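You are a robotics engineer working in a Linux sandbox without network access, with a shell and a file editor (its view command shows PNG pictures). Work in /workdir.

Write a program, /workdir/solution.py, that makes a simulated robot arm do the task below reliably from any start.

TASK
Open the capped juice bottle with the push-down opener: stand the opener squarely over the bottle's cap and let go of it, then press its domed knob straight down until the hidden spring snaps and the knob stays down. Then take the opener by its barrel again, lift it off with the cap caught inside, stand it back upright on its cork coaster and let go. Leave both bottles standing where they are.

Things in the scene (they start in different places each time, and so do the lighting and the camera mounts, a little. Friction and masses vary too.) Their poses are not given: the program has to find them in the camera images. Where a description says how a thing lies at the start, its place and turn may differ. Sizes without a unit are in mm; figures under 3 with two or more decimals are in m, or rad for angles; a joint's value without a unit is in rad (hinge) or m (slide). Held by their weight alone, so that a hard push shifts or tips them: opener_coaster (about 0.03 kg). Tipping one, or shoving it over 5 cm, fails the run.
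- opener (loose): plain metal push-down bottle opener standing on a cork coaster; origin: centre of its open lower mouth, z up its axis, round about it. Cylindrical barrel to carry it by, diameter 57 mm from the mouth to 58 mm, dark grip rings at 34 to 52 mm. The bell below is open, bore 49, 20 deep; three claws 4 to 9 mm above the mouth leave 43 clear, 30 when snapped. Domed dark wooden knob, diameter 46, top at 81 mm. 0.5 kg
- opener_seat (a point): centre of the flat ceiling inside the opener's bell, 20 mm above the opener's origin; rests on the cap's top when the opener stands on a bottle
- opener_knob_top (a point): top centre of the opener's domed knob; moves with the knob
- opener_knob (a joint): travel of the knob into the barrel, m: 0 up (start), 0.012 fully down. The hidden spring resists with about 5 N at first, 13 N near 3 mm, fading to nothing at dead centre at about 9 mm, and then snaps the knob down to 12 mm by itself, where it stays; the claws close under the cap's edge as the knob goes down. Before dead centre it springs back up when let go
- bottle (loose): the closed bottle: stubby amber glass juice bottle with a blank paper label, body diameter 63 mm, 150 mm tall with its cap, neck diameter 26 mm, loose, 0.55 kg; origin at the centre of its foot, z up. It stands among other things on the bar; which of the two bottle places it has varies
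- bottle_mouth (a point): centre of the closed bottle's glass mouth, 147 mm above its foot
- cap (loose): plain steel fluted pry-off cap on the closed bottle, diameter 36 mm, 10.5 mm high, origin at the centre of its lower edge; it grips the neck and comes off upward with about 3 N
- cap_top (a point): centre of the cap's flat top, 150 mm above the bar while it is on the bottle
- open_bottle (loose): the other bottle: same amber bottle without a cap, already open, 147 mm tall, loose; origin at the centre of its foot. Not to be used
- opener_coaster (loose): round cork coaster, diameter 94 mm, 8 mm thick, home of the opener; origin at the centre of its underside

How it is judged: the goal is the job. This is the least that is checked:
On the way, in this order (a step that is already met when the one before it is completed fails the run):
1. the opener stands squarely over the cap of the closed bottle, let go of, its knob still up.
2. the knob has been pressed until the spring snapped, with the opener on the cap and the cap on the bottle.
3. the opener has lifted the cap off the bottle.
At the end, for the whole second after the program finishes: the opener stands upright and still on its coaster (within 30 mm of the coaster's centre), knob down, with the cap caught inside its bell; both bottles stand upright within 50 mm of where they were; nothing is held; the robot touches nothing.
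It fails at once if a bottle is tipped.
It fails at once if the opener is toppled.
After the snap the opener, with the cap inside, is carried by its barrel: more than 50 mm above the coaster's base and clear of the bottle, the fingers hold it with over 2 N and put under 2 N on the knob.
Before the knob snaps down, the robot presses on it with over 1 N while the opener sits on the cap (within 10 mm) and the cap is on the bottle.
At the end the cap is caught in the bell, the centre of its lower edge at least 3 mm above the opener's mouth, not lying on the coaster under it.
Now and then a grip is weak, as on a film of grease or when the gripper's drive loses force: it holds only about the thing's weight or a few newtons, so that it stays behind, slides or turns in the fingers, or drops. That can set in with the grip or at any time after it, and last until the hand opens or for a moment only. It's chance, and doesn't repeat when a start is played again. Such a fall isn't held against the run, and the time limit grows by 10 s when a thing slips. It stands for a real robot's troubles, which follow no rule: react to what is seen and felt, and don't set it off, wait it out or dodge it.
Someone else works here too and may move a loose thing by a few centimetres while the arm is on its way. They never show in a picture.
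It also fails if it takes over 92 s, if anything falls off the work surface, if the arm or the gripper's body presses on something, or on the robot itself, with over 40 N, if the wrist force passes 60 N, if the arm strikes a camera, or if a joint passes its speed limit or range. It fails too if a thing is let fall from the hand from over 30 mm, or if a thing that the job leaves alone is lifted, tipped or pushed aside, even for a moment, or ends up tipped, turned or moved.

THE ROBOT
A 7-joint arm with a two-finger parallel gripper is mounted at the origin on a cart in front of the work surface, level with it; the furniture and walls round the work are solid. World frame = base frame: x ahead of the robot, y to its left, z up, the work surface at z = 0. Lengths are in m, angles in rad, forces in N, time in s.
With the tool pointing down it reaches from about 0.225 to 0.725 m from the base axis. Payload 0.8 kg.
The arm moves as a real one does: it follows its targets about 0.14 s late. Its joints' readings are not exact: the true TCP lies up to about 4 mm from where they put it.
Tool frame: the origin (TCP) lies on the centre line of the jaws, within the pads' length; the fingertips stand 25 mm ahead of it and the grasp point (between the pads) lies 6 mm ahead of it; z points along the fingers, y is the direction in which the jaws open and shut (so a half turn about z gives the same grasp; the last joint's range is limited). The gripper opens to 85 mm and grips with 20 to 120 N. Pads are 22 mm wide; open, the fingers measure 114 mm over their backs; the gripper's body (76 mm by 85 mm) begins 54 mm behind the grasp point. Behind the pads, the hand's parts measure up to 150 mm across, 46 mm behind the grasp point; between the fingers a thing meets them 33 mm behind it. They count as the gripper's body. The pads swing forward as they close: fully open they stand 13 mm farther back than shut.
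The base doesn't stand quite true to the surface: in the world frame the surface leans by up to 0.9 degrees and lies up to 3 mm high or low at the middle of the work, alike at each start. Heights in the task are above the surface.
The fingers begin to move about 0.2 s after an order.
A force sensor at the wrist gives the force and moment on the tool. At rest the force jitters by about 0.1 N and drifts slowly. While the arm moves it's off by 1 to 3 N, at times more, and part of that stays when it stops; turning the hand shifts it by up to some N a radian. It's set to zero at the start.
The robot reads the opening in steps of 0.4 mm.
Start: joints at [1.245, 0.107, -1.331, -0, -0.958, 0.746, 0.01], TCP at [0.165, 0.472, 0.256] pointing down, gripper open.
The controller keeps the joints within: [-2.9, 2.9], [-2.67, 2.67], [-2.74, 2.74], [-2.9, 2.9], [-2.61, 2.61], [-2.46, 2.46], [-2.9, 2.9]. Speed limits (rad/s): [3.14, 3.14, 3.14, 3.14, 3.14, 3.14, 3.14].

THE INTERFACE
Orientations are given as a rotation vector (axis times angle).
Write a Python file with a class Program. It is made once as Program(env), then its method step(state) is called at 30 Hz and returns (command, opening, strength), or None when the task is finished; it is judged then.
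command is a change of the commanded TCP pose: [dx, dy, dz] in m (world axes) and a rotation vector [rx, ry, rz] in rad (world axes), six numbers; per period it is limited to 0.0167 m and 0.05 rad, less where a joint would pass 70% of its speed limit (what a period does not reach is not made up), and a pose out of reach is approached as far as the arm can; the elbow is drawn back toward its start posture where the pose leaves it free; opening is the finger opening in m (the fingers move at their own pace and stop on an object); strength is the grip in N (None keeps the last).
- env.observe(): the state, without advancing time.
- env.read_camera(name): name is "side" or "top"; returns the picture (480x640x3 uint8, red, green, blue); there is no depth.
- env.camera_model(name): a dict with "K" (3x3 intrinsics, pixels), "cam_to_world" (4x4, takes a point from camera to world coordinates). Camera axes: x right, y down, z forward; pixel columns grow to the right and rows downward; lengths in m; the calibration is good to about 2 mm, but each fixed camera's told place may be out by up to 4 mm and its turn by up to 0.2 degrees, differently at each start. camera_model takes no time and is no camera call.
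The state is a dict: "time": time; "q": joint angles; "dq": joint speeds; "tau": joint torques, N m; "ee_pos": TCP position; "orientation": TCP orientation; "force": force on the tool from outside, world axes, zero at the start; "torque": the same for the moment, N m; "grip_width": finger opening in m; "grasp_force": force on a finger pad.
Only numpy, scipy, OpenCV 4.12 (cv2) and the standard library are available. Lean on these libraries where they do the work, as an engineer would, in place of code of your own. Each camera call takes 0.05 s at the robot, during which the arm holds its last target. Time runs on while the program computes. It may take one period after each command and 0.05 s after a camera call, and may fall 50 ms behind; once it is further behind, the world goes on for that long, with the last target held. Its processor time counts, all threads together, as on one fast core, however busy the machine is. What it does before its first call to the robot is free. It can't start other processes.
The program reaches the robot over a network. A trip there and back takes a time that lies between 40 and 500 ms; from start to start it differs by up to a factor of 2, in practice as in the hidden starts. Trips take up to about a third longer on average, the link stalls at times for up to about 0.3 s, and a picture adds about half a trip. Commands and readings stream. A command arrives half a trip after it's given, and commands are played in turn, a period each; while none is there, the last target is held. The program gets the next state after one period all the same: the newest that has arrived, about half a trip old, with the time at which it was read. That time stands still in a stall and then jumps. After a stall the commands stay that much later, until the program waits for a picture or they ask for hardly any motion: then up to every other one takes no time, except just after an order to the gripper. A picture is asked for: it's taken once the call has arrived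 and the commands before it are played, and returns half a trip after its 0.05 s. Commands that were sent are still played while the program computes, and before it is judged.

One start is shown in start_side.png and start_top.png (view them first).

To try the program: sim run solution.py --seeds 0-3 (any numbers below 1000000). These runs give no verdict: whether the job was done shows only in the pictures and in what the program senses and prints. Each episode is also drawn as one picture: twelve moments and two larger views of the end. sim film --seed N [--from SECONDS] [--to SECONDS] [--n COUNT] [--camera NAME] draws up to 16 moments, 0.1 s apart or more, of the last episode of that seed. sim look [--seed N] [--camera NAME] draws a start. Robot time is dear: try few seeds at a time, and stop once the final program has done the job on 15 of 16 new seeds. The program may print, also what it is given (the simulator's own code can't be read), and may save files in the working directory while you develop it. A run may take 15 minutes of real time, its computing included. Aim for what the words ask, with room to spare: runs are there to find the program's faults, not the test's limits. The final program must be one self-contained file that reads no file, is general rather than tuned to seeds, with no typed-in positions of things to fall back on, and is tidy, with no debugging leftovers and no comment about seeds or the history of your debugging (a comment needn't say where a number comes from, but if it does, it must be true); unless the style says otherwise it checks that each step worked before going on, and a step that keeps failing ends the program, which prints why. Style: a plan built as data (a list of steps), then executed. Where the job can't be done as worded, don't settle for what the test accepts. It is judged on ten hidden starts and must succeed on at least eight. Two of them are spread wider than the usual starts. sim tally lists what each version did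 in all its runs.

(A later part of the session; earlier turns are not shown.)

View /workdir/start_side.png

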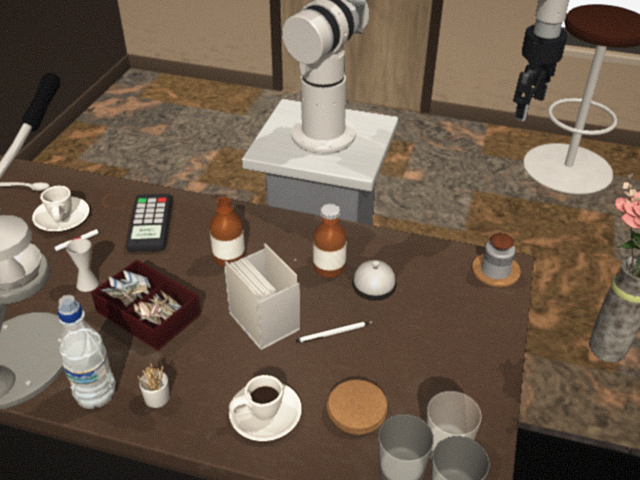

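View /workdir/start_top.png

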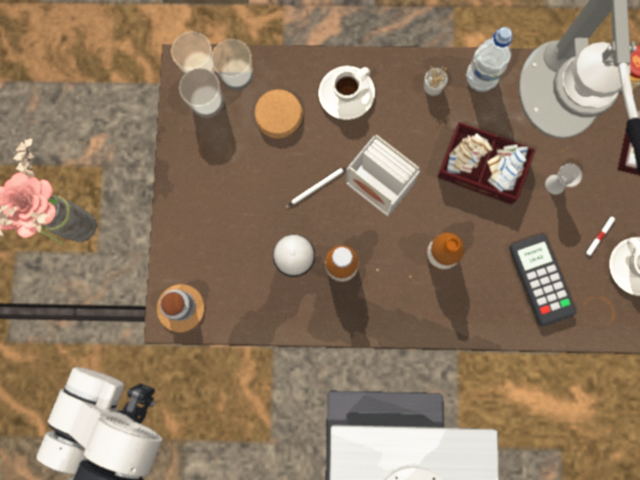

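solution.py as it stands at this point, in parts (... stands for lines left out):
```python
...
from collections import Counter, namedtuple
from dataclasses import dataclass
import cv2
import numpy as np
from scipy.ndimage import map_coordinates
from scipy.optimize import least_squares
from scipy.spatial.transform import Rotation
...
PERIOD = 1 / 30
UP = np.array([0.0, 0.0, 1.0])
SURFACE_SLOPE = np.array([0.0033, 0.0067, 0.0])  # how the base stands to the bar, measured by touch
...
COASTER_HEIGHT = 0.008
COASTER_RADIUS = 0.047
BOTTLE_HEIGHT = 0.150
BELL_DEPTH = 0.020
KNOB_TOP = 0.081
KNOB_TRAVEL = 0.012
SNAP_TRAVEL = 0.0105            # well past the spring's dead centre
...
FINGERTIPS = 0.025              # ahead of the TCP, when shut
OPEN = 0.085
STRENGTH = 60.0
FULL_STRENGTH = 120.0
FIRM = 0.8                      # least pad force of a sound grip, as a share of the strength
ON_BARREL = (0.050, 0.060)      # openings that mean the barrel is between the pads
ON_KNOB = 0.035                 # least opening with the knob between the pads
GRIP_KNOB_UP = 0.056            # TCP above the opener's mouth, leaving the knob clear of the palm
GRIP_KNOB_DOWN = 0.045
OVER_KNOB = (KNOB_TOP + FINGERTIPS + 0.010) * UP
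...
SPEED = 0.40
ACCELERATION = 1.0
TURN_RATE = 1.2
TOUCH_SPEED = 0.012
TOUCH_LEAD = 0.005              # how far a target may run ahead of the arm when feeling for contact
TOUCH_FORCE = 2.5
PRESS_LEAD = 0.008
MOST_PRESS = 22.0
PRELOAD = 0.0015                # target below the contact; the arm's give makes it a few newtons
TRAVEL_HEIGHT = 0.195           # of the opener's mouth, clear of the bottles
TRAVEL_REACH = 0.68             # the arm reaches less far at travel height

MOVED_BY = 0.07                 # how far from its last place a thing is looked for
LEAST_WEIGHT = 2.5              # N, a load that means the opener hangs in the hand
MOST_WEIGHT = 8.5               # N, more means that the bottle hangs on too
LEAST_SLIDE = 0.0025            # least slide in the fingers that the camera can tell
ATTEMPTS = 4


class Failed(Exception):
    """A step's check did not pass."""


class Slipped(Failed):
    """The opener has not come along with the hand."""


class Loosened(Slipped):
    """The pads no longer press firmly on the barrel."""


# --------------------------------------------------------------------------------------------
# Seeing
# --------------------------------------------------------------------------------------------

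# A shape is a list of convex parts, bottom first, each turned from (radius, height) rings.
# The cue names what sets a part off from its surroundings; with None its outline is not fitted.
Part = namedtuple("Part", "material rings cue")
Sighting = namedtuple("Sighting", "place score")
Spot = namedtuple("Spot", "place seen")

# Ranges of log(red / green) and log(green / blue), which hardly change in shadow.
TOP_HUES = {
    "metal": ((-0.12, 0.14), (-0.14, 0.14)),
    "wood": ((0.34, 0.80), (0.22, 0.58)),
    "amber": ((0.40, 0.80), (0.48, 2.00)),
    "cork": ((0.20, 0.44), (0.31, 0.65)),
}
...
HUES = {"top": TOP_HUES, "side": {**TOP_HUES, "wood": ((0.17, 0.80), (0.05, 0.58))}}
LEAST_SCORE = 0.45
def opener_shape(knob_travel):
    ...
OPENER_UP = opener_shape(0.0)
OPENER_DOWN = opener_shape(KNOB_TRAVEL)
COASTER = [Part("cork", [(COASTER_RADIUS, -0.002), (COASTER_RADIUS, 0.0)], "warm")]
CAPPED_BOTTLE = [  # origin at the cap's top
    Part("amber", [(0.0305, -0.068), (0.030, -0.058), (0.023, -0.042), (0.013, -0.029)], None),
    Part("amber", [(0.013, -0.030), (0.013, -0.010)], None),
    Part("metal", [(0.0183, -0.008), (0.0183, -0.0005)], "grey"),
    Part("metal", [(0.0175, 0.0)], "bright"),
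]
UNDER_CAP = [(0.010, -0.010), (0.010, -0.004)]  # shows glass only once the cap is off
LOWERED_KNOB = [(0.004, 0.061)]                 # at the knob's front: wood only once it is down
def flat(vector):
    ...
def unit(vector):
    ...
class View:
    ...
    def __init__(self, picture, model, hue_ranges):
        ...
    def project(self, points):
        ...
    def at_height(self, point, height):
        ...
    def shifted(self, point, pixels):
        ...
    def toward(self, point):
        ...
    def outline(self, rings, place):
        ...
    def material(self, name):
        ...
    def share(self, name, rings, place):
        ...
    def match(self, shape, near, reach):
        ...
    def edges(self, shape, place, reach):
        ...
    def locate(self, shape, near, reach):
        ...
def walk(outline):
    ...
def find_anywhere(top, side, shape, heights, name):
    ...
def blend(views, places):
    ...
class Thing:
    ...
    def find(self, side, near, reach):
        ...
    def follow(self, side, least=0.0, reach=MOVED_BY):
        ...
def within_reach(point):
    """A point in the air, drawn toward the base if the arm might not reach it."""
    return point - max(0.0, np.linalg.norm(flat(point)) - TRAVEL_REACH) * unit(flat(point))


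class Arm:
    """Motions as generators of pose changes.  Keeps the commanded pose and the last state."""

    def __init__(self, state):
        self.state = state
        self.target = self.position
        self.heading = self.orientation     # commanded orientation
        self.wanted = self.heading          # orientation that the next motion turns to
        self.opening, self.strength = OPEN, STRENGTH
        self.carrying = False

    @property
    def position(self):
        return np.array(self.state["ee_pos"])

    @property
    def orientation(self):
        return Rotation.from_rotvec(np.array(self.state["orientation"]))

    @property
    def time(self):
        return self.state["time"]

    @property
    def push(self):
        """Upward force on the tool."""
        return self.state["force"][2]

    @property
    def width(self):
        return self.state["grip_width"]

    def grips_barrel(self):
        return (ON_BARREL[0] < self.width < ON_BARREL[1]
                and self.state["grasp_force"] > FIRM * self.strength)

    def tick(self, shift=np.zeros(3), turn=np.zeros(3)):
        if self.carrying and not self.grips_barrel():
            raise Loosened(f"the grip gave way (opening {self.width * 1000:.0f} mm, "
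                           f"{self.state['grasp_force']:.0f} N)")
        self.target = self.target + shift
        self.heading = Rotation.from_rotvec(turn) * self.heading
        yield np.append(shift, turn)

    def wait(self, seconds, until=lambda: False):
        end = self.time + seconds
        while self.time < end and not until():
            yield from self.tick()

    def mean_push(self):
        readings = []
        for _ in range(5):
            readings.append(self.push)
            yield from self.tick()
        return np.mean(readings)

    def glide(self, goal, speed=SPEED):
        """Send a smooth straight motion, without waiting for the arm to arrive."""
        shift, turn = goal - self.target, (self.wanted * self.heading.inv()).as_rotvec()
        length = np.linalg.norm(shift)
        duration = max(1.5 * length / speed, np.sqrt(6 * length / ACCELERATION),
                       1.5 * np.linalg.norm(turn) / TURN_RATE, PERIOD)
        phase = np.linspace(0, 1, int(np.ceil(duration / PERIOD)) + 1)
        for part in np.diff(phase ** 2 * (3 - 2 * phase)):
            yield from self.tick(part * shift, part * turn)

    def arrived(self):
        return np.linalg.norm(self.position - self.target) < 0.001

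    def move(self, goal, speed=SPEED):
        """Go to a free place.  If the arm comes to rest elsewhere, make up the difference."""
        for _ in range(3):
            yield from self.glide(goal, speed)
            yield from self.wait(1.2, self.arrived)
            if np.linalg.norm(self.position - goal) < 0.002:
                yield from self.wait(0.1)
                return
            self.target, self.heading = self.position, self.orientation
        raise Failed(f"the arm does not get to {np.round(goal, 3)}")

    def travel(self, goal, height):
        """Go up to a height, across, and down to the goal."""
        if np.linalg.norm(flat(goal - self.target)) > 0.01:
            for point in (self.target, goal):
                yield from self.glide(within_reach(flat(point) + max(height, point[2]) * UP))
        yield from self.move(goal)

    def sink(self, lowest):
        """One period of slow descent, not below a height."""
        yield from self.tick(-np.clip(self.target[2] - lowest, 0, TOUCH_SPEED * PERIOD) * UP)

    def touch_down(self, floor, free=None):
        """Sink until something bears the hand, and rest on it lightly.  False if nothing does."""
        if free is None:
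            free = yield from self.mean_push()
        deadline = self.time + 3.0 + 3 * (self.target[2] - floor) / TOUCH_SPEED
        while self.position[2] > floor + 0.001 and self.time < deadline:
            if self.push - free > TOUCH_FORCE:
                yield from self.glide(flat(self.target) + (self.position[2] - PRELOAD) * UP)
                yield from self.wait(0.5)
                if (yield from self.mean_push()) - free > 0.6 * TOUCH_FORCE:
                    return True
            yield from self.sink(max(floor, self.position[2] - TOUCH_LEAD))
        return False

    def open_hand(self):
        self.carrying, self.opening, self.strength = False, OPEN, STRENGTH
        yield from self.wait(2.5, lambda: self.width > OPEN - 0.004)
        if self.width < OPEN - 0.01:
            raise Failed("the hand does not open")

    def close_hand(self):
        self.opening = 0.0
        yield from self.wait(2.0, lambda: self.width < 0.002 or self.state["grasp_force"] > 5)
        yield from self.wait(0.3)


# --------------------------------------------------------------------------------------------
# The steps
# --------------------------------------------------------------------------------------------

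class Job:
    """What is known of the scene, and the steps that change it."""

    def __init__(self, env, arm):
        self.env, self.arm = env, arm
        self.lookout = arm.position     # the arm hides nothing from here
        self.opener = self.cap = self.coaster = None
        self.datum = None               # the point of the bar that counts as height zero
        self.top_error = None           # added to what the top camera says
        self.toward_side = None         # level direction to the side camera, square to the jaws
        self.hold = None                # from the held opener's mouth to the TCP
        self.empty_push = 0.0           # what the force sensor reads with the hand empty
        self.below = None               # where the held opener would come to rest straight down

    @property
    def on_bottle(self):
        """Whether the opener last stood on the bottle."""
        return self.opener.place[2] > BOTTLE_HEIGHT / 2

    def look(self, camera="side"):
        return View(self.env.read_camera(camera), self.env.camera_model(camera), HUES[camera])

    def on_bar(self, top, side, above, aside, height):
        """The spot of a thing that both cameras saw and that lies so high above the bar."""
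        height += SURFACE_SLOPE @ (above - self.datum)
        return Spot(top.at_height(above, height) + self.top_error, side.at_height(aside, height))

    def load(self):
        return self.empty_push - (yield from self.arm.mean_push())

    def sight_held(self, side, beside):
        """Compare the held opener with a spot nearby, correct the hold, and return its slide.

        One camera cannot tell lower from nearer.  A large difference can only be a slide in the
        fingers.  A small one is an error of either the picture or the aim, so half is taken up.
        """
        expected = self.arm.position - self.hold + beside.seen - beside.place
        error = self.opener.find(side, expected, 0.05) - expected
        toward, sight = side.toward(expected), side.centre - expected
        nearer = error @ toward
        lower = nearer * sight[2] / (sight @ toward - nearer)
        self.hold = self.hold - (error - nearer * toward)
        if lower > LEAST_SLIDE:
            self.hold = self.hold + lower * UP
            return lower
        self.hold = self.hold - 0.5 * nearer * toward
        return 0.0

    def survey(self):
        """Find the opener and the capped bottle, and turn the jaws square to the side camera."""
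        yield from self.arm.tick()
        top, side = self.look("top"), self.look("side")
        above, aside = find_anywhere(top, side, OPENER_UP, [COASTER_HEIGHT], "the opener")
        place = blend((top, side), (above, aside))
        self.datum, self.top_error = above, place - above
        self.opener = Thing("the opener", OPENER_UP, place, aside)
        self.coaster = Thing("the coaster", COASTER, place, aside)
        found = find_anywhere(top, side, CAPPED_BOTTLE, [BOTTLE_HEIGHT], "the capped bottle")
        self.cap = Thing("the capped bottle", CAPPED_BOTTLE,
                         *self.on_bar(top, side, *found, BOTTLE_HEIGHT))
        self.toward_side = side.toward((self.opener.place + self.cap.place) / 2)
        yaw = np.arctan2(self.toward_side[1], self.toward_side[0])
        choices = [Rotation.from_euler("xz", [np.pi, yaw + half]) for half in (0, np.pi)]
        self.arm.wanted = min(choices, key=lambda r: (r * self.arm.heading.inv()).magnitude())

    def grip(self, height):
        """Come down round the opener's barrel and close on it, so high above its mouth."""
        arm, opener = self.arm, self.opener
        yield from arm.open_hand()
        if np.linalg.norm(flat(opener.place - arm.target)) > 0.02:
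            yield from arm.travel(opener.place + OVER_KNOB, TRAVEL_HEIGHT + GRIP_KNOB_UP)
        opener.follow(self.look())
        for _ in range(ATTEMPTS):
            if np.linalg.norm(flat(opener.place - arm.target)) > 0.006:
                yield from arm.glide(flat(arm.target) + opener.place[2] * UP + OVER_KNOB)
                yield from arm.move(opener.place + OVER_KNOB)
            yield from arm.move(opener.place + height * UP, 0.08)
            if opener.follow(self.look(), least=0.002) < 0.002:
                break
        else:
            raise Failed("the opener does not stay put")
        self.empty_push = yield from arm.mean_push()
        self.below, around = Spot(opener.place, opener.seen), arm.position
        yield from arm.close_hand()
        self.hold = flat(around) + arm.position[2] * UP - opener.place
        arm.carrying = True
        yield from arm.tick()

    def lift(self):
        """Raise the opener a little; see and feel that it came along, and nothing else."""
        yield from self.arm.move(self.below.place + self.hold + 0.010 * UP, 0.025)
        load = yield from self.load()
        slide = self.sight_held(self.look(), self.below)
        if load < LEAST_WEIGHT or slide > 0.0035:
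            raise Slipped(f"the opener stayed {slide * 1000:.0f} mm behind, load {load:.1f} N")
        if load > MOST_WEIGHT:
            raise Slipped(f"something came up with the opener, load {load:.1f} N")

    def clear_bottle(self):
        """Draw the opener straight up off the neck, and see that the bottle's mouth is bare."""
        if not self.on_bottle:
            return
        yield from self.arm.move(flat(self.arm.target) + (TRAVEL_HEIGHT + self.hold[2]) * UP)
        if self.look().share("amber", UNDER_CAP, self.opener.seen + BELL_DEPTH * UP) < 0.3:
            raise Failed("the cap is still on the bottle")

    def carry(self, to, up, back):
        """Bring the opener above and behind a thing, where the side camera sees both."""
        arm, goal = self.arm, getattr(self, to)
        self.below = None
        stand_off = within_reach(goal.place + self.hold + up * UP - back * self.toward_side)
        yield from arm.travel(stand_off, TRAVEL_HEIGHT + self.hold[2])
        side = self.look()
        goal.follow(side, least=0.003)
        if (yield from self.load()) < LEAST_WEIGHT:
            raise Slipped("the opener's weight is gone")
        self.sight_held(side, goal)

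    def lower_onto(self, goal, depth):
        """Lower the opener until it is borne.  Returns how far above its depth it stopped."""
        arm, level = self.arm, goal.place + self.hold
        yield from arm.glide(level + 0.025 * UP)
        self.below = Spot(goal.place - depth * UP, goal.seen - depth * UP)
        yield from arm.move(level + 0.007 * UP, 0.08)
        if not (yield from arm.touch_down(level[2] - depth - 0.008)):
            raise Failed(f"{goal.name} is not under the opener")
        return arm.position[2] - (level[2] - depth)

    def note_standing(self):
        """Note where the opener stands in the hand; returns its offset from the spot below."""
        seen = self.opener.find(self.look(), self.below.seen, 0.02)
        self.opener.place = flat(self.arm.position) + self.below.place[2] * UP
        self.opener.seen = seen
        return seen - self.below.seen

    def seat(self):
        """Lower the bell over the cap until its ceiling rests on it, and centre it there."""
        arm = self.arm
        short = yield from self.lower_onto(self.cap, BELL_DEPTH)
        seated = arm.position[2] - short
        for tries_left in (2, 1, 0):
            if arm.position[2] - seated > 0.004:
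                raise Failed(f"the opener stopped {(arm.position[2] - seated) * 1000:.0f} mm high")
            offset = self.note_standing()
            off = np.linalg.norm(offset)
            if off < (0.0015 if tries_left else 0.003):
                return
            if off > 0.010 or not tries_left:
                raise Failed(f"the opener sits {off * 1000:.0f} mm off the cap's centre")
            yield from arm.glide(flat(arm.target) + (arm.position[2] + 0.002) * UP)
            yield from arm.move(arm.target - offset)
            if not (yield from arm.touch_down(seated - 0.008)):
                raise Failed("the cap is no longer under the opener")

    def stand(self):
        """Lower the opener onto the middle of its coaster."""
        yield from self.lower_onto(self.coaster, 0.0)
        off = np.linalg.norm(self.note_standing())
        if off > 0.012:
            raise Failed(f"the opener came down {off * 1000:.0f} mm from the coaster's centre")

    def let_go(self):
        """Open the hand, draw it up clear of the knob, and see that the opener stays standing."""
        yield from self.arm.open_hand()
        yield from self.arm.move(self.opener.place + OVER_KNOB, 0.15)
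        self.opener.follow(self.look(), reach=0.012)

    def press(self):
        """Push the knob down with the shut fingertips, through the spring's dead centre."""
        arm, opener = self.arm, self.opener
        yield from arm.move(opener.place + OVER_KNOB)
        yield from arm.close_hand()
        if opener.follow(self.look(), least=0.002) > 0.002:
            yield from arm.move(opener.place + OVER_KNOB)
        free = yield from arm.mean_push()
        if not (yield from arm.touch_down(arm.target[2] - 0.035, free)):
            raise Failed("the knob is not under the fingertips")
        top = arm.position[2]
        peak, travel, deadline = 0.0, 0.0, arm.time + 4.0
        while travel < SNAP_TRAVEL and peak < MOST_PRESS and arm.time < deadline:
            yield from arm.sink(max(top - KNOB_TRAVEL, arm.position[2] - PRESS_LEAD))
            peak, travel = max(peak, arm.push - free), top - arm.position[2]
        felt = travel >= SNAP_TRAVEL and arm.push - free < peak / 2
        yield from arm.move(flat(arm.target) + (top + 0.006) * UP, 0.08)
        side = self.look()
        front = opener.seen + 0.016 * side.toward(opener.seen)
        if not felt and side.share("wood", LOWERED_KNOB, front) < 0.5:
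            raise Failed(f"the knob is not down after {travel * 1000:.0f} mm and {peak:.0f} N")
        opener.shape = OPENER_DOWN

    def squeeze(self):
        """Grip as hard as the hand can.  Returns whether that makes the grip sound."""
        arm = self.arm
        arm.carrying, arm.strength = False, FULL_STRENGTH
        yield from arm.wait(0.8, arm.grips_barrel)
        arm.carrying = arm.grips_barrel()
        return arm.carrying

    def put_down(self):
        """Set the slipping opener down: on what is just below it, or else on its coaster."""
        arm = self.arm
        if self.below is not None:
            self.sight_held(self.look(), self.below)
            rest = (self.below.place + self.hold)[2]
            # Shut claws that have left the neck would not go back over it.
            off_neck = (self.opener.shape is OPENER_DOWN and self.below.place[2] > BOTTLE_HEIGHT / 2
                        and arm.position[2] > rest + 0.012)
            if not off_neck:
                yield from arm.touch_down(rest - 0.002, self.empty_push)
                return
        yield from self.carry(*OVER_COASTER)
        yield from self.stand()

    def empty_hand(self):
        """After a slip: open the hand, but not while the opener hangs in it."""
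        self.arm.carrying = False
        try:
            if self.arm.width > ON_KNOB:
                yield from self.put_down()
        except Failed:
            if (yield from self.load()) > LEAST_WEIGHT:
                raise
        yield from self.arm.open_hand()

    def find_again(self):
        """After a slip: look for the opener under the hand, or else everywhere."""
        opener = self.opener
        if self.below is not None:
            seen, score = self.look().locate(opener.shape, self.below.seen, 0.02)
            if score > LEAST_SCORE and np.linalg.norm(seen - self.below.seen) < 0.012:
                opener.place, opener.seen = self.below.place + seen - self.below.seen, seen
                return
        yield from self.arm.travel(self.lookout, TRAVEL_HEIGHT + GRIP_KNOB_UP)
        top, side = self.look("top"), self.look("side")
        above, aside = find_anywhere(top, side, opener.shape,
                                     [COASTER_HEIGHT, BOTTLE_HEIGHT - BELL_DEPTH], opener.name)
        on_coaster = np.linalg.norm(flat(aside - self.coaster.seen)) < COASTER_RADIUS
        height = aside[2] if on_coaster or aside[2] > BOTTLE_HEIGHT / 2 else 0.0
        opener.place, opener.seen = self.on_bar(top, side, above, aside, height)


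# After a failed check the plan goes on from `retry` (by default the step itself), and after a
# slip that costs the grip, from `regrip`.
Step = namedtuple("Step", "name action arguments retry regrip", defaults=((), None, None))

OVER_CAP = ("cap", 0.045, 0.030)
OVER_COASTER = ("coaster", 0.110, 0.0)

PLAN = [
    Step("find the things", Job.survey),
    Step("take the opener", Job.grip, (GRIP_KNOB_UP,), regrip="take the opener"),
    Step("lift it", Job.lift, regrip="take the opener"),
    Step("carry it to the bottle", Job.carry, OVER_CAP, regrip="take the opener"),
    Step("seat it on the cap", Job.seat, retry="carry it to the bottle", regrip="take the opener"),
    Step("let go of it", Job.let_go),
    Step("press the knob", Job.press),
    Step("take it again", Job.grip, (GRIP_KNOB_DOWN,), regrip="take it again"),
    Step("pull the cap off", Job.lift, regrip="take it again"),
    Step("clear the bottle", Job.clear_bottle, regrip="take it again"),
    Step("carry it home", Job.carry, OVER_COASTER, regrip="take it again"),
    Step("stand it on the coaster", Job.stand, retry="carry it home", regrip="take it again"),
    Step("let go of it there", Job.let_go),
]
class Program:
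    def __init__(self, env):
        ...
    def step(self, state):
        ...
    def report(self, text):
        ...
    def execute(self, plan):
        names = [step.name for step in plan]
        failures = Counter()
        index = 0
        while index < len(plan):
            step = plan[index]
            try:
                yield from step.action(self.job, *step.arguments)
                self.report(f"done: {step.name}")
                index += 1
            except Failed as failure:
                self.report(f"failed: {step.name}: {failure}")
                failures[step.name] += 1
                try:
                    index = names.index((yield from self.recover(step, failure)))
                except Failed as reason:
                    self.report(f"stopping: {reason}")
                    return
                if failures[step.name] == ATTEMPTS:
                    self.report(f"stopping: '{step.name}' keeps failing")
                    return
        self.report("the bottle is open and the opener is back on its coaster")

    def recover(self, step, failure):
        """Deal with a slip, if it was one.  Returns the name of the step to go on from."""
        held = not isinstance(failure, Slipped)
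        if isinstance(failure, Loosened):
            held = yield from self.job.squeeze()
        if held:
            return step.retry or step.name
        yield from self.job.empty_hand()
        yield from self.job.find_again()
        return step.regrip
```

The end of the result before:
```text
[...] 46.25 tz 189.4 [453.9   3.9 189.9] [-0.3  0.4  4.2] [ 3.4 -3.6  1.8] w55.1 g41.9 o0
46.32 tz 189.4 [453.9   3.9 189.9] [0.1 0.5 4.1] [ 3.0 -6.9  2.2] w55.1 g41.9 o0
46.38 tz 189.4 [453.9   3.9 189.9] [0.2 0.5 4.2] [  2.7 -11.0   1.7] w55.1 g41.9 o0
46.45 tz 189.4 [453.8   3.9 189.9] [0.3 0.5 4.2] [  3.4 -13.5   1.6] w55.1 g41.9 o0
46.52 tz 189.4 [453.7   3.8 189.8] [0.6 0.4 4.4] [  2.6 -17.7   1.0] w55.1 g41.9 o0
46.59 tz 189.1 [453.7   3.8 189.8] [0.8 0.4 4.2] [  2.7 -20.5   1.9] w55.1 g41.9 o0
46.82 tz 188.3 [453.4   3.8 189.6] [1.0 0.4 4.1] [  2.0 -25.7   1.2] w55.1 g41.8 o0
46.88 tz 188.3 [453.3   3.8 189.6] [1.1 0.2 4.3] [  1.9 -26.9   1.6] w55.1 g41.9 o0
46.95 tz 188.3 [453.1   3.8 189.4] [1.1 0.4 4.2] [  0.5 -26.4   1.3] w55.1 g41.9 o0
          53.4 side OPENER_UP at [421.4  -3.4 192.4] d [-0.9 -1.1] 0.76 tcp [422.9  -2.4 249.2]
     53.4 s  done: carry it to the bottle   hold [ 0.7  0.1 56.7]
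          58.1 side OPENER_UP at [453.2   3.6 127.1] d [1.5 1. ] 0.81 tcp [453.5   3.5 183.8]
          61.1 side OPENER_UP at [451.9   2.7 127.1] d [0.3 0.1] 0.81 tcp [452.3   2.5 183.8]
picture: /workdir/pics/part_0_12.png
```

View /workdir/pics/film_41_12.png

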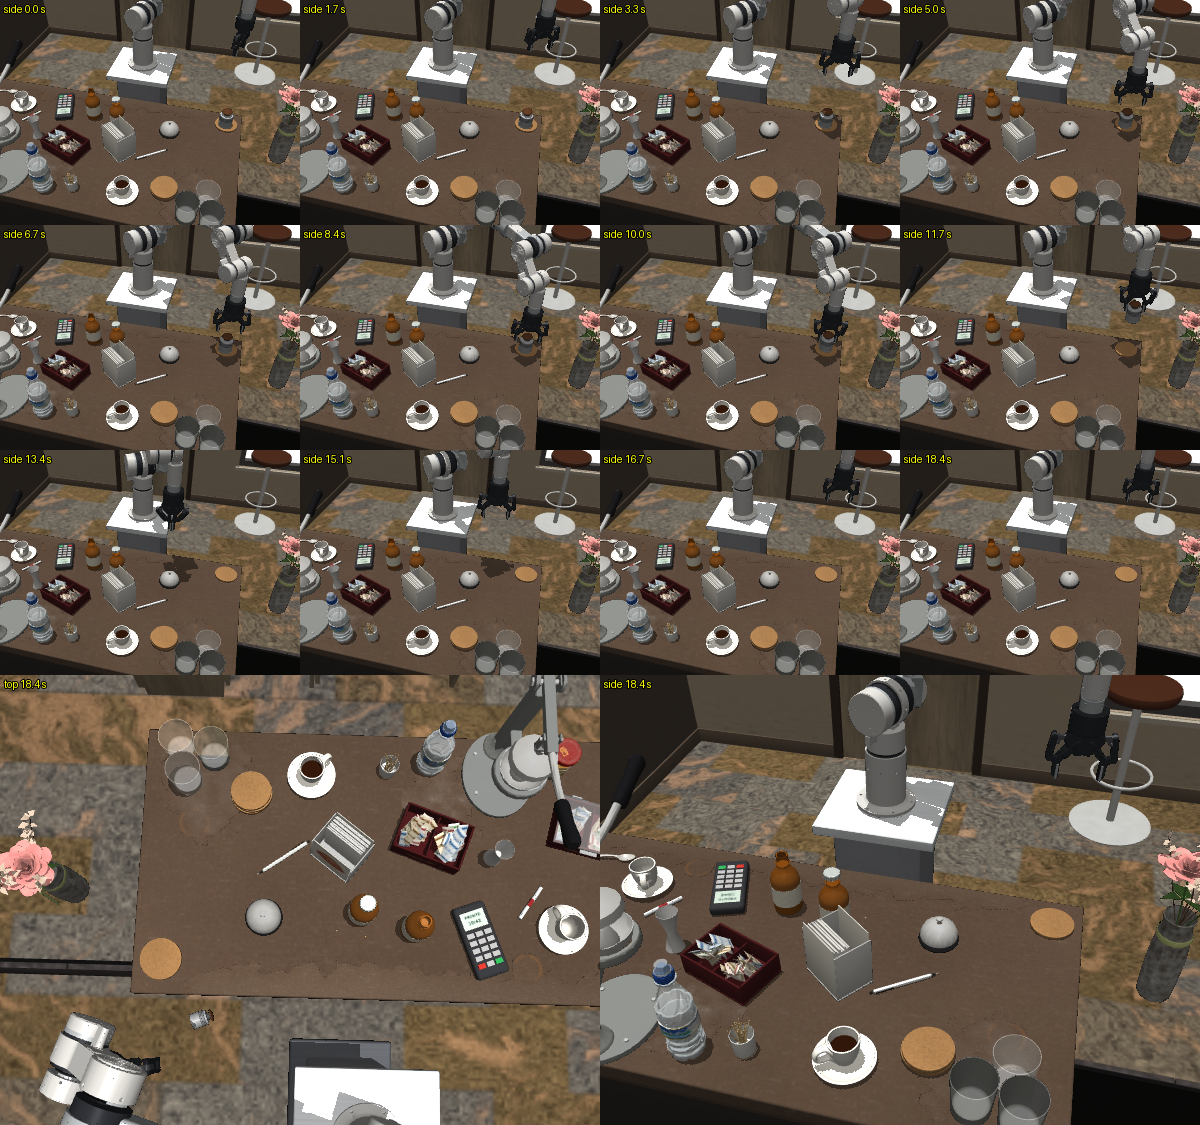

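```bash
cd /workdir; python3 - <<'E'
s=open('solution.py').read()
def rep(a,b):
    global s
    assert s.count(a)==1,(s.count(a),a); s=s.replace(a,b)
rep("ATTEMPTS = 4","ATTEMPTS = 5")
rep("arm.wait(0.8, arm.grips_barrel)","arm.wait(0.6, arm.grips_barrel)")
rep('''            if np.linalg.norm(self.position - goal) < 0.002:
                yield from self.wait(0.1)
                return
            self.target, self.heading = self.position, self.orientation
''','''            if np.linalg.norm(self.position - goal) > 0.002:
                yield from self.come_to_rest()
            if np.linalg.norm(self.position - goal) <= 0.002:
                yield from self.wait(0.1)
                return
            self.target, self.heading = self.position, self.orientation
''')
rep('''    def move(self, goal''','''    def come_to_rest(self):
        for _ in range(8):
            before = self.position
            yield from self.wait(0.25)
            if np.linalg.norm(self.position - before) < 0.0005:
                return

    def move(self, goal''')
rep('''            if score > LEAST_SCORE and np.linalg.norm(seen - self.below.seen) < 0.012:
                opener.place, opener.seen = self.below.place + seen - self.below.seen, seen
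''','''            shift = seen - self.below.seen
            if score > LEAST_SCORE and np.linalg.norm(shift) < 0.012:
                opener.place, opener.seen = self.below.place + flat(self.hold) + shift, seen
''')
rep('''            if off < (0.0015 if tries_left else 0.003):
''','''            if off < (SQUARELY / 2 if tries_left else SQUARELY):
''')
rep('''        if off > 0.012:
            raise Failed(f"the opener came''','''        if not self.is_home():
            raise Failed(f"the opener came''')
rep('''ATTEMPTS =''','''SQUARELY = 0.003                # most offset of the opener from the cap's centre
HOME = 0.012                    # and from the coaster's
ATTEMPTS =''')
rep('''    def look(self, camera="side"):''','''    def is_seated(self):
        return np.linalg.norm(self.opener.seen + BELL_DEPTH * UP - self.cap.seen) < SQUARELY

    def is_home(self):
        return np.linalg.norm(self.opener.seen - self.coaster.seen) < HOME

    def look(self, camera="side"):''')
a=s.index("# After a failed check the plan"); b=s.index("OVER_CAP =")
s=s[:a]+'''# --------------------------------------------------------------------------------------------
# The plan
# --------------------------------------------------------------------------------------------

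# After a failed check the plan goes on from `retry`, by default the step itself.  After a slip
# that costs the grip it goes on from `regrip`, unless `met` finds the step done all the same.
Step = namedtuple("Step", "name action arguments retry regrip met", defaults=((), None, None, None))

'''+s[b:]
rep('''Job.seat, retry="carry it to the bottle", regrip="take the opener"),''','''Job.seat, retry="carry it to the bottle", regrip="take the opener",
         met=Job.is_seated),''')
rep('''retry="carry it home", regrip="take it again"),''','''retry="carry it home", regrip="take it again",
         met=Job.is_home),''')
rep('''                    index = names.index((yield from self.recover(step, failure)))
''','''                    resume = yield from self.recover(step, failure)
                    index = names.index(resume) if resume else index + 1
''')
rep('''Returns the name of the step to go on from."""''','''Returns the step to go back to, None to go on."""''')
rep('''        return step.regrip
''','''        return None if step.met and step.met(self.job) else step.regrip
''')
rep('''        self.report("the bottle is open''','''        self.report("finished: the bottle is open''')
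open('solution.py','w').write(s)
E
cat solution.py; awk 'length>100' solution.py
```

```text
"""Open a capped bottle with a push-down opener and put the opener back on its coaster.

PLAN, at the end of the file, lists the steps; Program runs them.  Every step is a generator
that yields one command per period and raises Failed if its own check does not pass.

Things are found by fitting their outlines in the pictures.  The top camera gives their places
before the arm hides them.  After that the side camera is only used to compare things that are
close together, so that its mounting error cancels.  Heights are settled by touch.
"""
from collections import Counter, namedtuple
from dataclasses import dataclass

import cv2
import numpy as np
from scipy.ndimage import map_coordinates
from scipy.optimize import least_squares
from scipy.spatial.transform import Rotation

cv2.setNumThreads(1)

PERIOD = 1 / 30
UP = np.array([0.0, 0.0, 1.0])
SURFACE_SLOPE = np.array([0.0033, 0.0067, 0.0])  # how the base stands to the bar, measured by touch

# The things, m.
COASTER_HEIGHT = 0.008
COASTER_RADIUS = 0.047
BOTTLE_HEIGHT = 0.150
BELL_DEPTH = 0.020
KNOB_TOP = 0.081
KNOB_TRAVEL = 0.012
SNAP_TRAVEL = 0.0105            # well past the spring's dead centre

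# The hand.
FINGERTIPS = 0.025              # ahead of the TCP, when shut
OPEN = 0.085
STRENGTH = 60.0
FULL_STRENGTH = 120.0
FIRM = 0.8                      # least pad force of a sound grip, as a share of the strength
ON_BARREL = (0.050, 0.060)      # openings that mean the barrel is between the pads
ON_KNOB = 0.035                 # least opening with the knob between the pads
GRIP_KNOB_UP = 0.056            # TCP above the opener's mouth, leaving the knob clear of the palm
GRIP_KNOB_DOWN = 0.045
OVER_KNOB = (KNOB_TOP + FINGERTIPS + 0.010) * UP

# Motion.
SPEED = 0.40
ACCELERATION = 1.0
TURN_RATE = 1.2
TOUCH_SPEED = 0.012
TOUCH_LEAD = 0.005              # how far a target may run ahead of the arm when feeling for contact
TOUCH_FORCE = 2.5
PRESS_LEAD = 0.008
MOST_PRESS = 22.0
PRELOAD = 0.0015                # target below the contact; the arm's give makes it a few newtons
TRAVEL_HEIGHT = 0.195           # of the opener's mouth, clear of the bottles
TRAVEL_REACH = 0.68             # the arm reaches less far at travel height

MOVED_BY = 0.07                 # how far from its last place a thing is looked for
LEAST_WEIGHT = 2.5              # N, a load that means the opener hangs in the hand
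MOST_WEIGHT = 8.5               # N, more means that the bottle hangs on too
LEAST_SLIDE = 0.0025            # least slide in the fingers that the camera can tell
SQUARELY = 0.003                # most offset of the opener from the cap's centre
HOME = 0.012                    # and from the coaster's
ATTEMPTS = 5


class Failed(Exception):
    """A step's check did not pass."""


class Slipped(Failed):
    """The opener has not come along with the hand."""


class Loosened(Slipped):
    """The pads no longer press firmly on the barrel."""


# --------------------------------------------------------------------------------------------
# Seeing
# --------------------------------------------------------------------------------------------

# A shape is a list of convex parts, bottom first, each turned from (radius, height) rings.
# The cue names what sets a part off from its surroundings; with None its outline is not fitted.
Part = namedtuple("Part", "material rings cue")
Sighting = namedtuple("Sighting", "place score")
Spot = namedtuple("Spot", "place seen")

# Ranges of log(red / green) and log(green / blue), which hardly change in shadow.
TOP_HUES = {
    "metal": ((-0.12, 0.14), (-0.14, 0.14)),
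    "wood": ((0.34, 0.80), (0.22, 0.58)),
    "amber": ((0.40, 0.80), (0.48, 2.00)),
    "cork": ((0.20, 0.44), (0.31, 0.65)),
}
# The side camera faces the white cart, whose glare pales the dark knob.
HUES = {"top": TOP_HUES, "side": {**TOP_HUES, "wood": ((0.17, 0.80), (0.05, 0.58))}}
LEAST_SCORE = 0.45


def opener_shape(knob_travel):
    """Origin at the mouth.  The knob is as it appears, its shaded rim left out."""
    latitude = np.linspace(-1.2, 1.4, 9)
    knob = np.c_[0.021 * np.cos(latitude), 0.0732 - knob_travel + 0.0085 * np.sin(latitude)]
    return [Part("metal", [(0.0285, 0.0), (0.0285, 0.057)], "grey"), Part("wood", knob, "warm")]


OPENER_UP = opener_shape(0.0)
OPENER_DOWN = opener_shape(KNOB_TRAVEL)
COASTER = [Part("cork", [(COASTER_RADIUS, -0.002), (COASTER_RADIUS, 0.0)], "warm")]
CAPPED_BOTTLE = [  # origin at the cap's top
    Part("amber", [(0.0305, -0.068), (0.030, -0.058), (0.023, -0.042), (0.013, -0.029)], None),
    Part("amber", [(0.013, -0.030), (0.013, -0.010)], None),
    Part("metal", [(0.0183, -0.008), (0.0183, -0.0005)], "grey"),
    Part("metal", [(0.0175, 0.0)], "bright"),
]
UNDER_CAP = [(0.010, -0.010), (0.010, -0.004)]  # shows glass only once the cap is off
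LOWERED_KNOB = [(0.004, 0.061)]                 # at the knob's front: wood only once it is down


def flat(vector):
    return vector * [1.0, 1.0, 0.0]


def unit(vector):
    return vector / np.linalg.norm(vector)


class View:
    """One picture with its camera's geometry."""

    def __init__(self, picture, model, hue_ranges):
        pose = np.asarray(model["cam_to_world"])
        self.K, self.axes, self.centre = np.asarray(model["K"]), pose[:3, :3], pose[:3, 3]
        self.size = np.array(picture.shape[1::-1])
        red, green, blue = cv2.split(cv2.GaussianBlur(picture.astype(np.float32), (0, 0), 0.75))
        self.hues = cv2.log((red + 1) / (green + 1)), cv2.log((green + 1) / (blue + 1))
        # Each cue rises from the inside of a part to its outside.
        self.cues = {"grey": red - blue, "warm": blue - red, "bright": -0.4 * blue}
        self.hue_ranges, self.materials = hue_ranges, {}

    def project(self, points):
        pixels = (points - self.centre) @ self.axes @ self.K.T
        return pixels[..., :2] / pixels[..., 2:]

    def at_height(self, point, height):
        """The point at this height that looks like the given one."""
        ray = point - self.centre
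        return self.centre + ray * (height - self.centre[2]) / ray[2]

    def shifted(self, point, pixels):
        """The point at the same height that appears so many pixels away."""
        ray = self.axes @ np.linalg.solve(self.K, np.append(self.project(point) + pixels, 1.0))
        return self.at_height(self.centre + ray, point[2])

    def toward(self, point):
        """The level direction from a point to the camera."""
        return unit(flat(self.centre - point))

    def outline(self, rings, place):
        turn = np.linspace(0, 2 * np.pi, 36, endpoint=False)
        circle = np.c_[np.cos(turn), np.sin(turn), np.zeros_like(turn)]
        points = np.vstack([place + radius * circle + height * UP for radius, height in rings])
        return cv2.convexHull(self.project(points).astype(np.float32))[:, 0]

    def material(self, name):
        """How much each pixel looks like the material, from 0 to 1."""
        if name not in self.materials:
            a, b = (np.clip(np.minimum(hue - low, high - hue) / 0.06 + 0.5, 0, 1)
                    for hue, (low, high) in zip(self.hues, self.hue_ranges[name]))
            self.materials[name] = a * b
        return self.materials[name]

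    def share(self, name, rings, place):
        """The share of an outline that the material fills."""
        mask = np.zeros(self.size[::-1], np.uint8)
        cv2.fillConvexPoly(mask, np.round(self.outline(rings, place)).astype(np.int32), 1)
        return cv2.mean(self.material(name), mask)[0]

    def match(self, shape, near, reach):
        """The best place for the shape's pattern of materials, to a pixel, at near's height."""
        outlines = [self.outline(part.rings, near) for part in shape]
        low = np.floor(np.vstack(outlines).min(0)).astype(int) - 4
        high = np.ceil(np.vstack(outlines).max(0)).astype(int) + 5
        margin = np.ceil(np.abs(self.project(near + reach * np.eye(3)[:2])
                                - self.project(near)).max(0)).astype(int)
        start, stop = np.maximum(low - margin, 0), np.minimum(high + margin, self.size)
        if (stop - start < high - low).any():
            return Sighting(near, 0.0)
        names = sorted({part.material for part in shape})
        labels = np.zeros((high - low)[::-1], np.uint8)
        for part, outline in zip(shape, outlines):
            corners = np.round((outline - low) * 16).astype(np.int32)
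            cv2.fillConvexPoly(labels, corners, names.index(part.material) + 1, shift=4)
        scores = 1.0
        for label, name in enumerate(names, 1):
            inside = (labels == label).astype(np.float32)
            halo = cv2.dilate(inside, np.ones((7, 7))) - cv2.dilate(inside, np.ones((3, 3)))
            template = inside / inside.sum() - 0.5 * halo / halo.sum()
            window = self.material(name)[start[1]:stop[1], start[0]:stop[0]]
            scores = scores * np.maximum(cv2.matchTemplate(window, template, cv2.TM_CCORR), 0)
        # Of two equally good places the nearer one wins.
        shifts = np.moveaxis(np.indices(scores.shape)[::-1], 0, -1) + start - low
        best = np.argmax(scores * (1 - 0.1 * ((shifts / margin) ** 2).sum(-1)))
        return Sighting(self.shifted(near, shifts.reshape(-1, 2)[best]),
                        scores.flat[best] ** (1 / len(names)))

    def edges(self, shape, place, reach):
        """Along the shape's visible outline: normals, pixels to the nearby edge, and weights."""
        outlines = [self.outline(part.rings, place) for part in shape]
        steps = np.arange(-reach - 0.75, reach + 0.76, 0.25)
        found = []
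        for index, part in enumerate(shape):
            if part.cue is None:
                continue
            points, normals = walk(outlines[index])
            for cover, outline in zip(shape[index + 1:], outlines[index + 1:]):
                if cover.material != part.material:
                    clear = [cv2.pointPolygonTest(outline, p, True) < -2 for p in points.tolist()]
                    points, normals = points[clear], normals[clear]
            probes = points[:, None] + steps[:, None] * normals[:, None]
            profile = map_coordinates(self.cues[part.cue], [probes[..., 1], probes[..., 0]],
                                      order=1, mode="nearest")
            rise = profile[:, 6:] - profile[:, :-6]
            peak = rise.max(1)
            crest = np.maximum(rise - 0.75 * peak[:, None], 0)
            offsets = crest @ steps[3:-3] / np.maximum(crest.sum(1), 1e-6)
            distinct = (peak > 5) & (peak > np.maximum(rise[:, 0], rise[:, -1]))
            weights = distinct * np.minimum(peak / 20, 1)
            if part.cue == "grey":  # the rim of a shadow has no metal on its inner side
                inner = points + (offsets[:, None] - 2) * normals
                weights *= map_coordinates(self.material("metal"), inner.T[::-1], order=1)
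            found.append((normals, offsets, weights))
        return [np.concatenate(column) for column in zip(*found)]

    def locate(self, shape, near, reach):
        """Where the shape stands, to a fraction of a pixel, if it is at near's height."""
        place, score = self.match(shape, near, reach)
        if score >= LEAST_SCORE:
            for pixels in (3, 2):
                normals, offsets, weights = self.edges(shape, place, pixels)
                fit = least_squares(lambda shift: weights * (normals @ shift - offsets),
                                    [0.0, 0.0], loss="cauchy", f_scale=0.3)
                place = self.shifted(place, fit.x)
        return Sighting(place, score)


def walk(outline):
    """Evenly spaced points round a convex outline, and its outward normals there."""
    loop = np.vstack([outline, outline[:1]])
    length = np.append(0, np.cumsum(np.linalg.norm(np.diff(loop, axis=0), axis=1)))
    along = np.arange(0, length[-1], 1.5)
    behind, points, ahead = (
        np.column_stack([np.interp((along + d) % length[-1], length, axis) for axis in loop.T])
        for d in (-1, 0, 1))
    normals = (ahead - behind)[:, ::-1] * [1, -1]
    return points, normals / np.linalg.norm(normals, axis=1, keepdims=True)


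def find_anywhere(top, side, shape, heights, name):
    """Search all that the arm can reach.  Returns the place according to each camera."""
    cell = 0.12
    centres = [np.array([x, y, z]) for z in heights
               for x in np.arange(0.26, 0.8, cell) for y in np.arange(-0.66, 0.7, cell)
               if np.hypot(x, y) < 0.725 + cell]
    candidates = sorted((top.match(shape, centre, 0.6 * cell) for centre in centres),
                        key=lambda sighting: -sighting.score)[:6 * len(heights)]
    best = max(candidates, key=lambda c: c.score * side.match(shape, c.place, 0.03).score)
    above = top.locate(shape, best.place, 0.015)
    aside = side.locate(shape, above.place, 0.03)
    if min(above.score, aside.score) < LEAST_SCORE + 0.05:
        raise Failed(f"{name} is not to be seen standing anywhere")
    return above.place, aside.place


def blend(views, places):
    """The point at the places' common height that lies closest to all lines of sight."""
    across = [np.eye(3) - np.outer(unit(p - v.centre), unit(p - v.centre))
              for v, p in zip(views, places)]
    pull = sum(a @ (p - places[0]) for a, p in zip(across, places))
    return places[0] + np.append(np.linalg.solve(sum(across)[:2, :2], pull[:2]), 0.0)


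@dataclass
class Thing:
    name: str
    shape: list
    place: np.ndarray   # where the arm has to go
    seen: np.ndarray    # where the side camera puts it

    def find(self, side, near, reach):
        sighting = side.locate(self.shape, near, reach)
        if sighting.score < LEAST_SCORE:
            raise Failed(f"{self.name} is not to be seen where it should be")
        return sighting.place

    def follow(self, side, least=0.0, reach=MOVED_BY):
        """Take up a move of more than `least` since the last look; returns its length."""
        shift = self.find(side, self.seen, reach) - self.seen
        if np.linalg.norm(shift) > least:
            self.place, self.seen = self.place + shift, self.seen + shift
        return np.linalg.norm(shift)


# --------------------------------------------------------------------------------------------
# Moving
# --------------------------------------------------------------------------------------------

def within_reach(point):
    """A point in the air, drawn toward the base if the arm might not reach it."""
    return point - max(0.0, np.linalg.norm(flat(point)) - TRAVEL_REACH) * unit(flat(point))


class Arm:
    """Motions as generators of pose changes.  Keeps the commanded pose and the last state."""

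    def __init__(self, state):
        self.state = state
        self.target = self.position
        self.heading = self.orientation     # commanded orientation
        self.wanted = self.heading          # orientation that the next motion turns to
        self.opening, self.strength = OPEN, STRENGTH
< truncated lines 324-468 >
...rm(self.opener.seen - self.coaster.seen) < HOME

    def look(self, camera="side"):
        return View(self.env.read_camera(camera), self.env.camera_model(camera), HUES[camera])

    def on_bar(self, top, side, above, aside, height):
        """The spot of a thing that both cameras saw and that lies so high above the bar."""
        height += SURFACE_SLOPE @ (above - self.datum)
        return Spot(top.at_height(above, height) + self.top_error, side.at_height(aside, height))

    def load(self):
        return self.empty_push - (yield from self.arm.mean_push())

    def sight_held(self, side, beside):
        """Compare the held opener with a spot nearby, correct the hold, and return its slide.

        One camera cannot tell lower from nearer.  A large difference can only be a slide in the
        fingers.  A small one is an error of either the picture or the aim, so half is taken up.
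        """
        expected = self.arm.position - self.hold + beside.seen - beside.place
        error = self.opener.find(side, expected, 0.05) - expected
        toward, sight = side.toward(expected), side.centre - expected
        nearer = error @ toward
        lower = nearer * sight[2] / (sight @ toward - nearer)
        self.hold = self.hold - (error - nearer * toward)
        if lower > LEAST_SLIDE:
            self.hold = self.hold + lower * UP
            return lower
        self.hold = self.hold - 0.5 * nearer * toward
        return 0.0

    def survey(self):
        """Find the opener and the capped bottle, and turn the jaws square to the side camera."""
        yield from self.arm.tick()
        top, side = self.look("top"), self.look("side")
        above, aside = find_anywhere(top, side, OPENER_UP, [COASTER_HEIGHT], "the opener")
        place = blend((top, side), (above, aside))
        self.datum, self.top_error = above, place - above
        self.opener = Thing("the opener", OPENER_UP, place, aside)
        self.coaster = Thing("the coaster", COASTER, place, aside)
        found = find_anywhere(top, side, CAPPED_BOTTLE, [BOTTLE_HEIGHT], "the capped bottle")
        self.cap = Thing("the capped bottle", CAPPED_BOTTLE,
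                         *self.on_bar(top, side, *found, BOTTLE_HEIGHT))
        self.toward_side = side.toward((self.opener.place + self.cap.place) / 2)
        yaw = np.arctan2(self.toward_side[1], self.toward_side[0])
        choices = [Rotation.from_euler("xz", [np.pi, yaw + half]) for half in (0, np.pi)]
        self.arm.wanted = min(choices, key=lambda r: (r * self.arm.heading.inv()).magnitude())

    def grip(self, height):
        """Come down round the opener's barrel and close on it, so high above its mouth."""
        arm, opener = self.arm, self.opener
        yield from arm.open_hand()
        if np.linalg.norm(flat(opener.place - arm.target)) > 0.02:
            yield from arm.travel(opener.place + OVER_KNOB, TRAVEL_HEIGHT + GRIP_KNOB_UP)
        opener.follow(self.look())
        for _ in range(ATTEMPTS):
            if np.linalg.norm(flat(opener.place - arm.target)) > 0.006:
                yield from arm.glide(flat(arm.target) + opener.place[2] * UP + OVER_KNOB)
                yield from arm.move(opener.place + OVER_KNOB)
            yield from arm.move(opener.place + height * UP, 0.08)
            if opener.follow(self.look(), least=0.002) < 0.002:
                break
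        else:
            raise Failed("the opener does not stay put")
        self.empty_push = yield from arm.mean_push()
        self.below, around = Spot(opener.place, opener.seen), arm.position
        yield from arm.close_hand()
        self.hold = flat(around) + arm.position[2] * UP - opener.place
        arm.carrying = True
        yield from arm.tick()

    def lift(self):
        """Raise the opener a little; see and feel that it came along, and nothing else."""
        yield from self.arm.move(self.below.place + self.hold + 0.010 * UP, 0.025)
        load = yield from self.load()
        slide = self.sight_held(self.look(), self.below)
        if load < LEAST_WEIGHT or slide > 0.0035:
            raise Slipped(f"the opener stayed {slide * 1000:.0f} mm behind, load {load:.1f} N")
        if load > MOST_WEIGHT:
            raise Slipped(f"something came up with the opener, load {load:.1f} N")

    def clear_bottle(self):
        """Draw the opener straight up off the neck, and see that the bottle's mouth is bare."""
        if not self.on_bottle:
            return
        yield from self.arm.move(flat(self.arm.target) + (TRAVEL_HEIGHT + self.hold[2]) * UP)
        if self.look().share("amber", UNDER_CAP, self.opener.seen + BELL_DEPTH * UP) < 0.3:
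            raise Failed("the cap is still on the bottle")

    def carry(self, to, up, back):
        """Bring the opener above and behind a thing, where the side camera sees both."""
        arm, goal = self.arm, getattr(self, to)
        self.below = None
        stand_off = within_reach(goal.place + self.hold + up * UP - back * self.toward_side)
        yield from arm.travel(stand_off, TRAVEL_HEIGHT + self.hold[2])
        side = self.look()
        goal.follow(side, least=0.003)
        if (yield from self.load()) < LEAST_WEIGHT:
            raise Slipped("the opener's weight is gone")
        self.sight_held(side, goal)

    def lower_onto(self, goal, depth):
        """Lower the opener until it is borne.  Returns how far above its depth it stopped."""
        arm, level = self.arm, goal.place + self.hold
        yield from arm.glide(level + 0.025 * UP)
        self.below = Spot(goal.place - depth * UP, goal.seen - depth * UP)
        yield from arm.move(level + 0.007 * UP, 0.08)
        if not (yield from arm.touch_down(level[2] - depth - 0.008)):
            raise Failed(f"{goal.name} is not under the opener")
        return arm.position[2] - (level[2] - depth)

    def note_standing(self):
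        """Note where the opener stands in the hand; returns its offset from the spot below."""
        seen = self.opener.find(self.look(), self.below.seen, 0.02)
        self.opener.place = flat(self.arm.position) + self.below.place[2] * UP
        self.opener.seen = seen
        return seen - self.below.seen

    def seat(self):
        """Lower the bell over the cap until its ceiling rests on it, and centre it there."""
        arm = self.arm
        short = yield from self.lower_onto(self.cap, BELL_DEPTH)
        seated = arm.position[2] - short
        for tries_left in (2, 1, 0):
            if arm.position[2] - seated > 0.004:
                raise Failed(f"the opener stopped {(arm.position[2] - seated) * 1000:.0f} mm high")
            offset = self.note_standing()
            off = np.linalg.norm(offset)
            if off < (SQUARELY / 2 if tries_left else SQUARELY):
                return
            if off > 0.010 or not tries_left:
                raise Failed(f"the opener sits {off * 1000:.0f} mm off the cap's centre")
            yield from arm.glide(flat(arm.target) + (arm.position[2] + 0.002) * UP)
            yield from arm.move(arm.target - offset)
            if not (yield from arm.touch_down(seated - 0.008)):
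                raise Failed("the cap is no longer under the opener")

    def stand(self):
        """Lower the opener onto the middle of its coaster."""
        yield from self.lower_onto(self.coaster, 0.0)
        off = np.linalg.norm(self.note_standing())
        if not self.is_home():
            raise Failed(f"the opener came down {off * 1000:.0f} mm from the coaster's centre")

    def let_go(self):
        """Open the hand, draw it up clear of the knob, and see that the opener stays standing."""
        yield from self.arm.open_hand()
        yield from self.arm.move(self.opener.place + OVER_KNOB, 0.15)
        self.opener.follow(self.look(), reach=0.012)

    def press(self):
        """Push the knob down with the shut fingertips, through the spring's dead centre."""
        arm, opener = self.arm, self.opener
        yield from arm.move(opener.place + OVER_KNOB)
        yield from arm.close_hand()
        if opener.follow(self.look(), least=0.002) > 0.002:
            yield from arm.move(opener.place + OVER_KNOB)
        free = yield from arm.mean_push()
        if not (yield from arm.touch_down(arm.target[2] - 0.035, free)):
            raise Failed("the knob is not under the fingertips")
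        top = arm.position[2]
        peak, travel, deadline = 0.0, 0.0, arm.time + 4.0
        while travel < SNAP_TRAVEL and peak < MOST_PRESS and arm.time < deadline:
            yield from arm.sink(max(top - KNOB_TRAVEL, arm.position[2] - PRESS_LEAD))
            peak, travel = max(peak, arm.push - free), top - arm.position[2]
        felt = travel >= SNAP_TRAVEL and arm.push - free < peak / 2
        yield from arm.move(flat(arm.target) + (top + 0.006) * UP, 0.08)
        side = self.look()
        front = opener.seen + 0.016 * side.toward(opener.seen)
        if not felt and side.share("wood", LOWERED_KNOB, front) < 0.5:
            raise Failed(f"the knob is not down after {travel * 1000:.0f} mm and {peak:.0f} N")
        opener.shape = OPENER_DOWN

    def squeeze(self):
        """Grip as hard as the hand can.  Returns whether that makes the grip sound."""
        arm = self.arm
        arm.carrying, arm.strength = False, FULL_STRENGTH
        yield from arm.wait(0.6, arm.grips_barrel)
        arm.carrying = arm.grips_barrel()
        return arm.carrying

    def put_down(self):
        """Set the slipping opener down: on what is just below it, or else on its coaster."""
        arm = self.arm
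        if self.below is not None:
            self.sight_held(self.look(), self.below)
            rest = (self.below.place + self.hold)[2]
            # Shut claws that have left the neck would not go back over it.
            off_neck = (self.opener.shape is OPENER_DOWN and self.below.place[2] > BOTTLE_HEIGHT / 2
                        and arm.position[2] > rest + 0.012)
            if not off_neck:
                yield from arm.touch_down(rest - 0.002, self.empty_push)
                return
        yield from self.carry(*OVER_COASTER)
        yield from self.stand()

    def empty_hand(self):
        """After a slip: open the hand, but not while the opener hangs in it."""
        self.arm.carrying = False
        try:
            if self.arm.width > ON_KNOB:
                yield from self.put_down()
        except Failed:
            if (yield from self.load()) > LEAST_WEIGHT:
                raise
        yield from self.arm.open_hand()

    def find_again(self):
        """After a slip: look for the opener under the hand, or else everywhere."""
        opener = self.opener
        if self.below is not None:
            seen, score = self.look().locate(opener.shape, self.below.seen, 0.02)
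            shift = seen - self.below.seen
            if score > LEAST_SCORE and np.linalg.norm(shift) < 0.012:
                opener.place, opener.seen = self.below.place + flat(self.hold) + shift, seen
                return
        yield from self.arm.travel(self.lookout, TRAVEL_HEIGHT + GRIP_KNOB_UP)
        top, side = self.look("top"), self.look("side")
        above, aside = find_anywhere(top, side, opener.shape,
                                     [COASTER_HEIGHT, BOTTLE_HEIGHT - BELL_DEPTH], opener.name)
        on_coaster = np.linalg.norm(flat(aside - self.coaster.seen)) < COASTER_RADIUS
        height = aside[2] if on_coaster or aside[2] > BOTTLE_HEIGHT / 2 else 0.0
        opener.place, opener.seen = self.on_bar(top, side, above, aside, height)


# --------------------------------------------------------------------------------------------
# The plan
# --------------------------------------------------------------------------------------------

# After a failed check the plan goes on from `retry`, by default the step itself.  After a slip
# that costs the grip it goes on from `regrip`, unless `met` finds the step done all the same.
Step = namedtuple("Step", "name action arguments retry regrip met", defaults=((), None, None, None))

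OVER_CAP = ("cap", 0.045, 0.030)
OVER_COASTER = ("coaster", 0.110, 0.0)

PLAN = [
    Step("find the things", Job.survey),
    Step("take the opener", Job.grip, (GRIP_KNOB_UP,), regrip="take the opener"),
    Step("lift it", Job.lift, regrip="take the opener"),
    Step("carry it to the bottle", Job.carry, OVER_CAP, regrip="take the opener"),
    Step("seat it on the cap", Job.seat, retry="carry it to the bottle", regrip="take the opener",
         met=Job.is_seated),
    Step("let go of it", Job.let_go),
    Step("press the knob", Job.press),
    Step("take it again", Job.grip, (GRIP_KNOB_DOWN,), regrip="take it again"),
    Step("pull the cap off", Job.lift, regrip="take it again"),
    Step("clear the bottle", Job.clear_bottle, regrip="take it again"),
    Step("carry it home", Job.carry, OVER_COASTER, regrip="take it again"),
    Step("stand it on the coaster", Job.stand, retry="carry it home", regrip="take it again",
         met=Job.is_home),
    Step("let go of it there", Job.let_go),
]


class Program:
    def __init__(self, env):
        self.arm = Arm(env.observe())
        self.job = Job(env, self.arm)
        self.commands = self.execute(PLAN)

    def step(self, state):
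        self.arm.state = state
        command = next(self.commands, None)
        return None if command is None else (command, self.arm.opening, self.arm.strength)

    def report(self, text):
        print(f"{self.arm.time:5.1f} s  {text}")

    def execute(self, plan):
        names = [step.name for step in plan]
        failures = Counter()
        index = 0
        while index < len(plan):
            step = plan[index]
            try:
                yield from step.action(self.job, *step.arguments)
                self.report(f"done: {step.name}")
                index += 1
            except Failed as failure:
                self.report(f"failed: {step.name}: {failure}")
                failures[step.name] += 1
                try:
                    resume = yield from self.recover(step, failure)
                    index = names.index(resume) if resume else index + 1
                except Failed as reason:
                    self.report(f"stopping: {reason}")
                    return
                if failures[step.name] == ATTEMPTS:
                    self.report(f"stopping: '{step.name}' keeps failing")
                    return
        self.report("finished: the bottle is open and the opener is back on its coaster")

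    def recover(self, step, failure):
        """Deal with a slip, if it was one.  Returns the step to go back to, None to go on."""
        held = not isinstance(failure, Slipped)
        if isinstance(failure, Loosened):
            held = yield from self.job.squeeze()
        if held:
            return step.retry or step.name
        yield from self.job.empty_hand()
        yield from self.job.find_again()
        return None if step.met and step.met(self.job) else step.regrip
```

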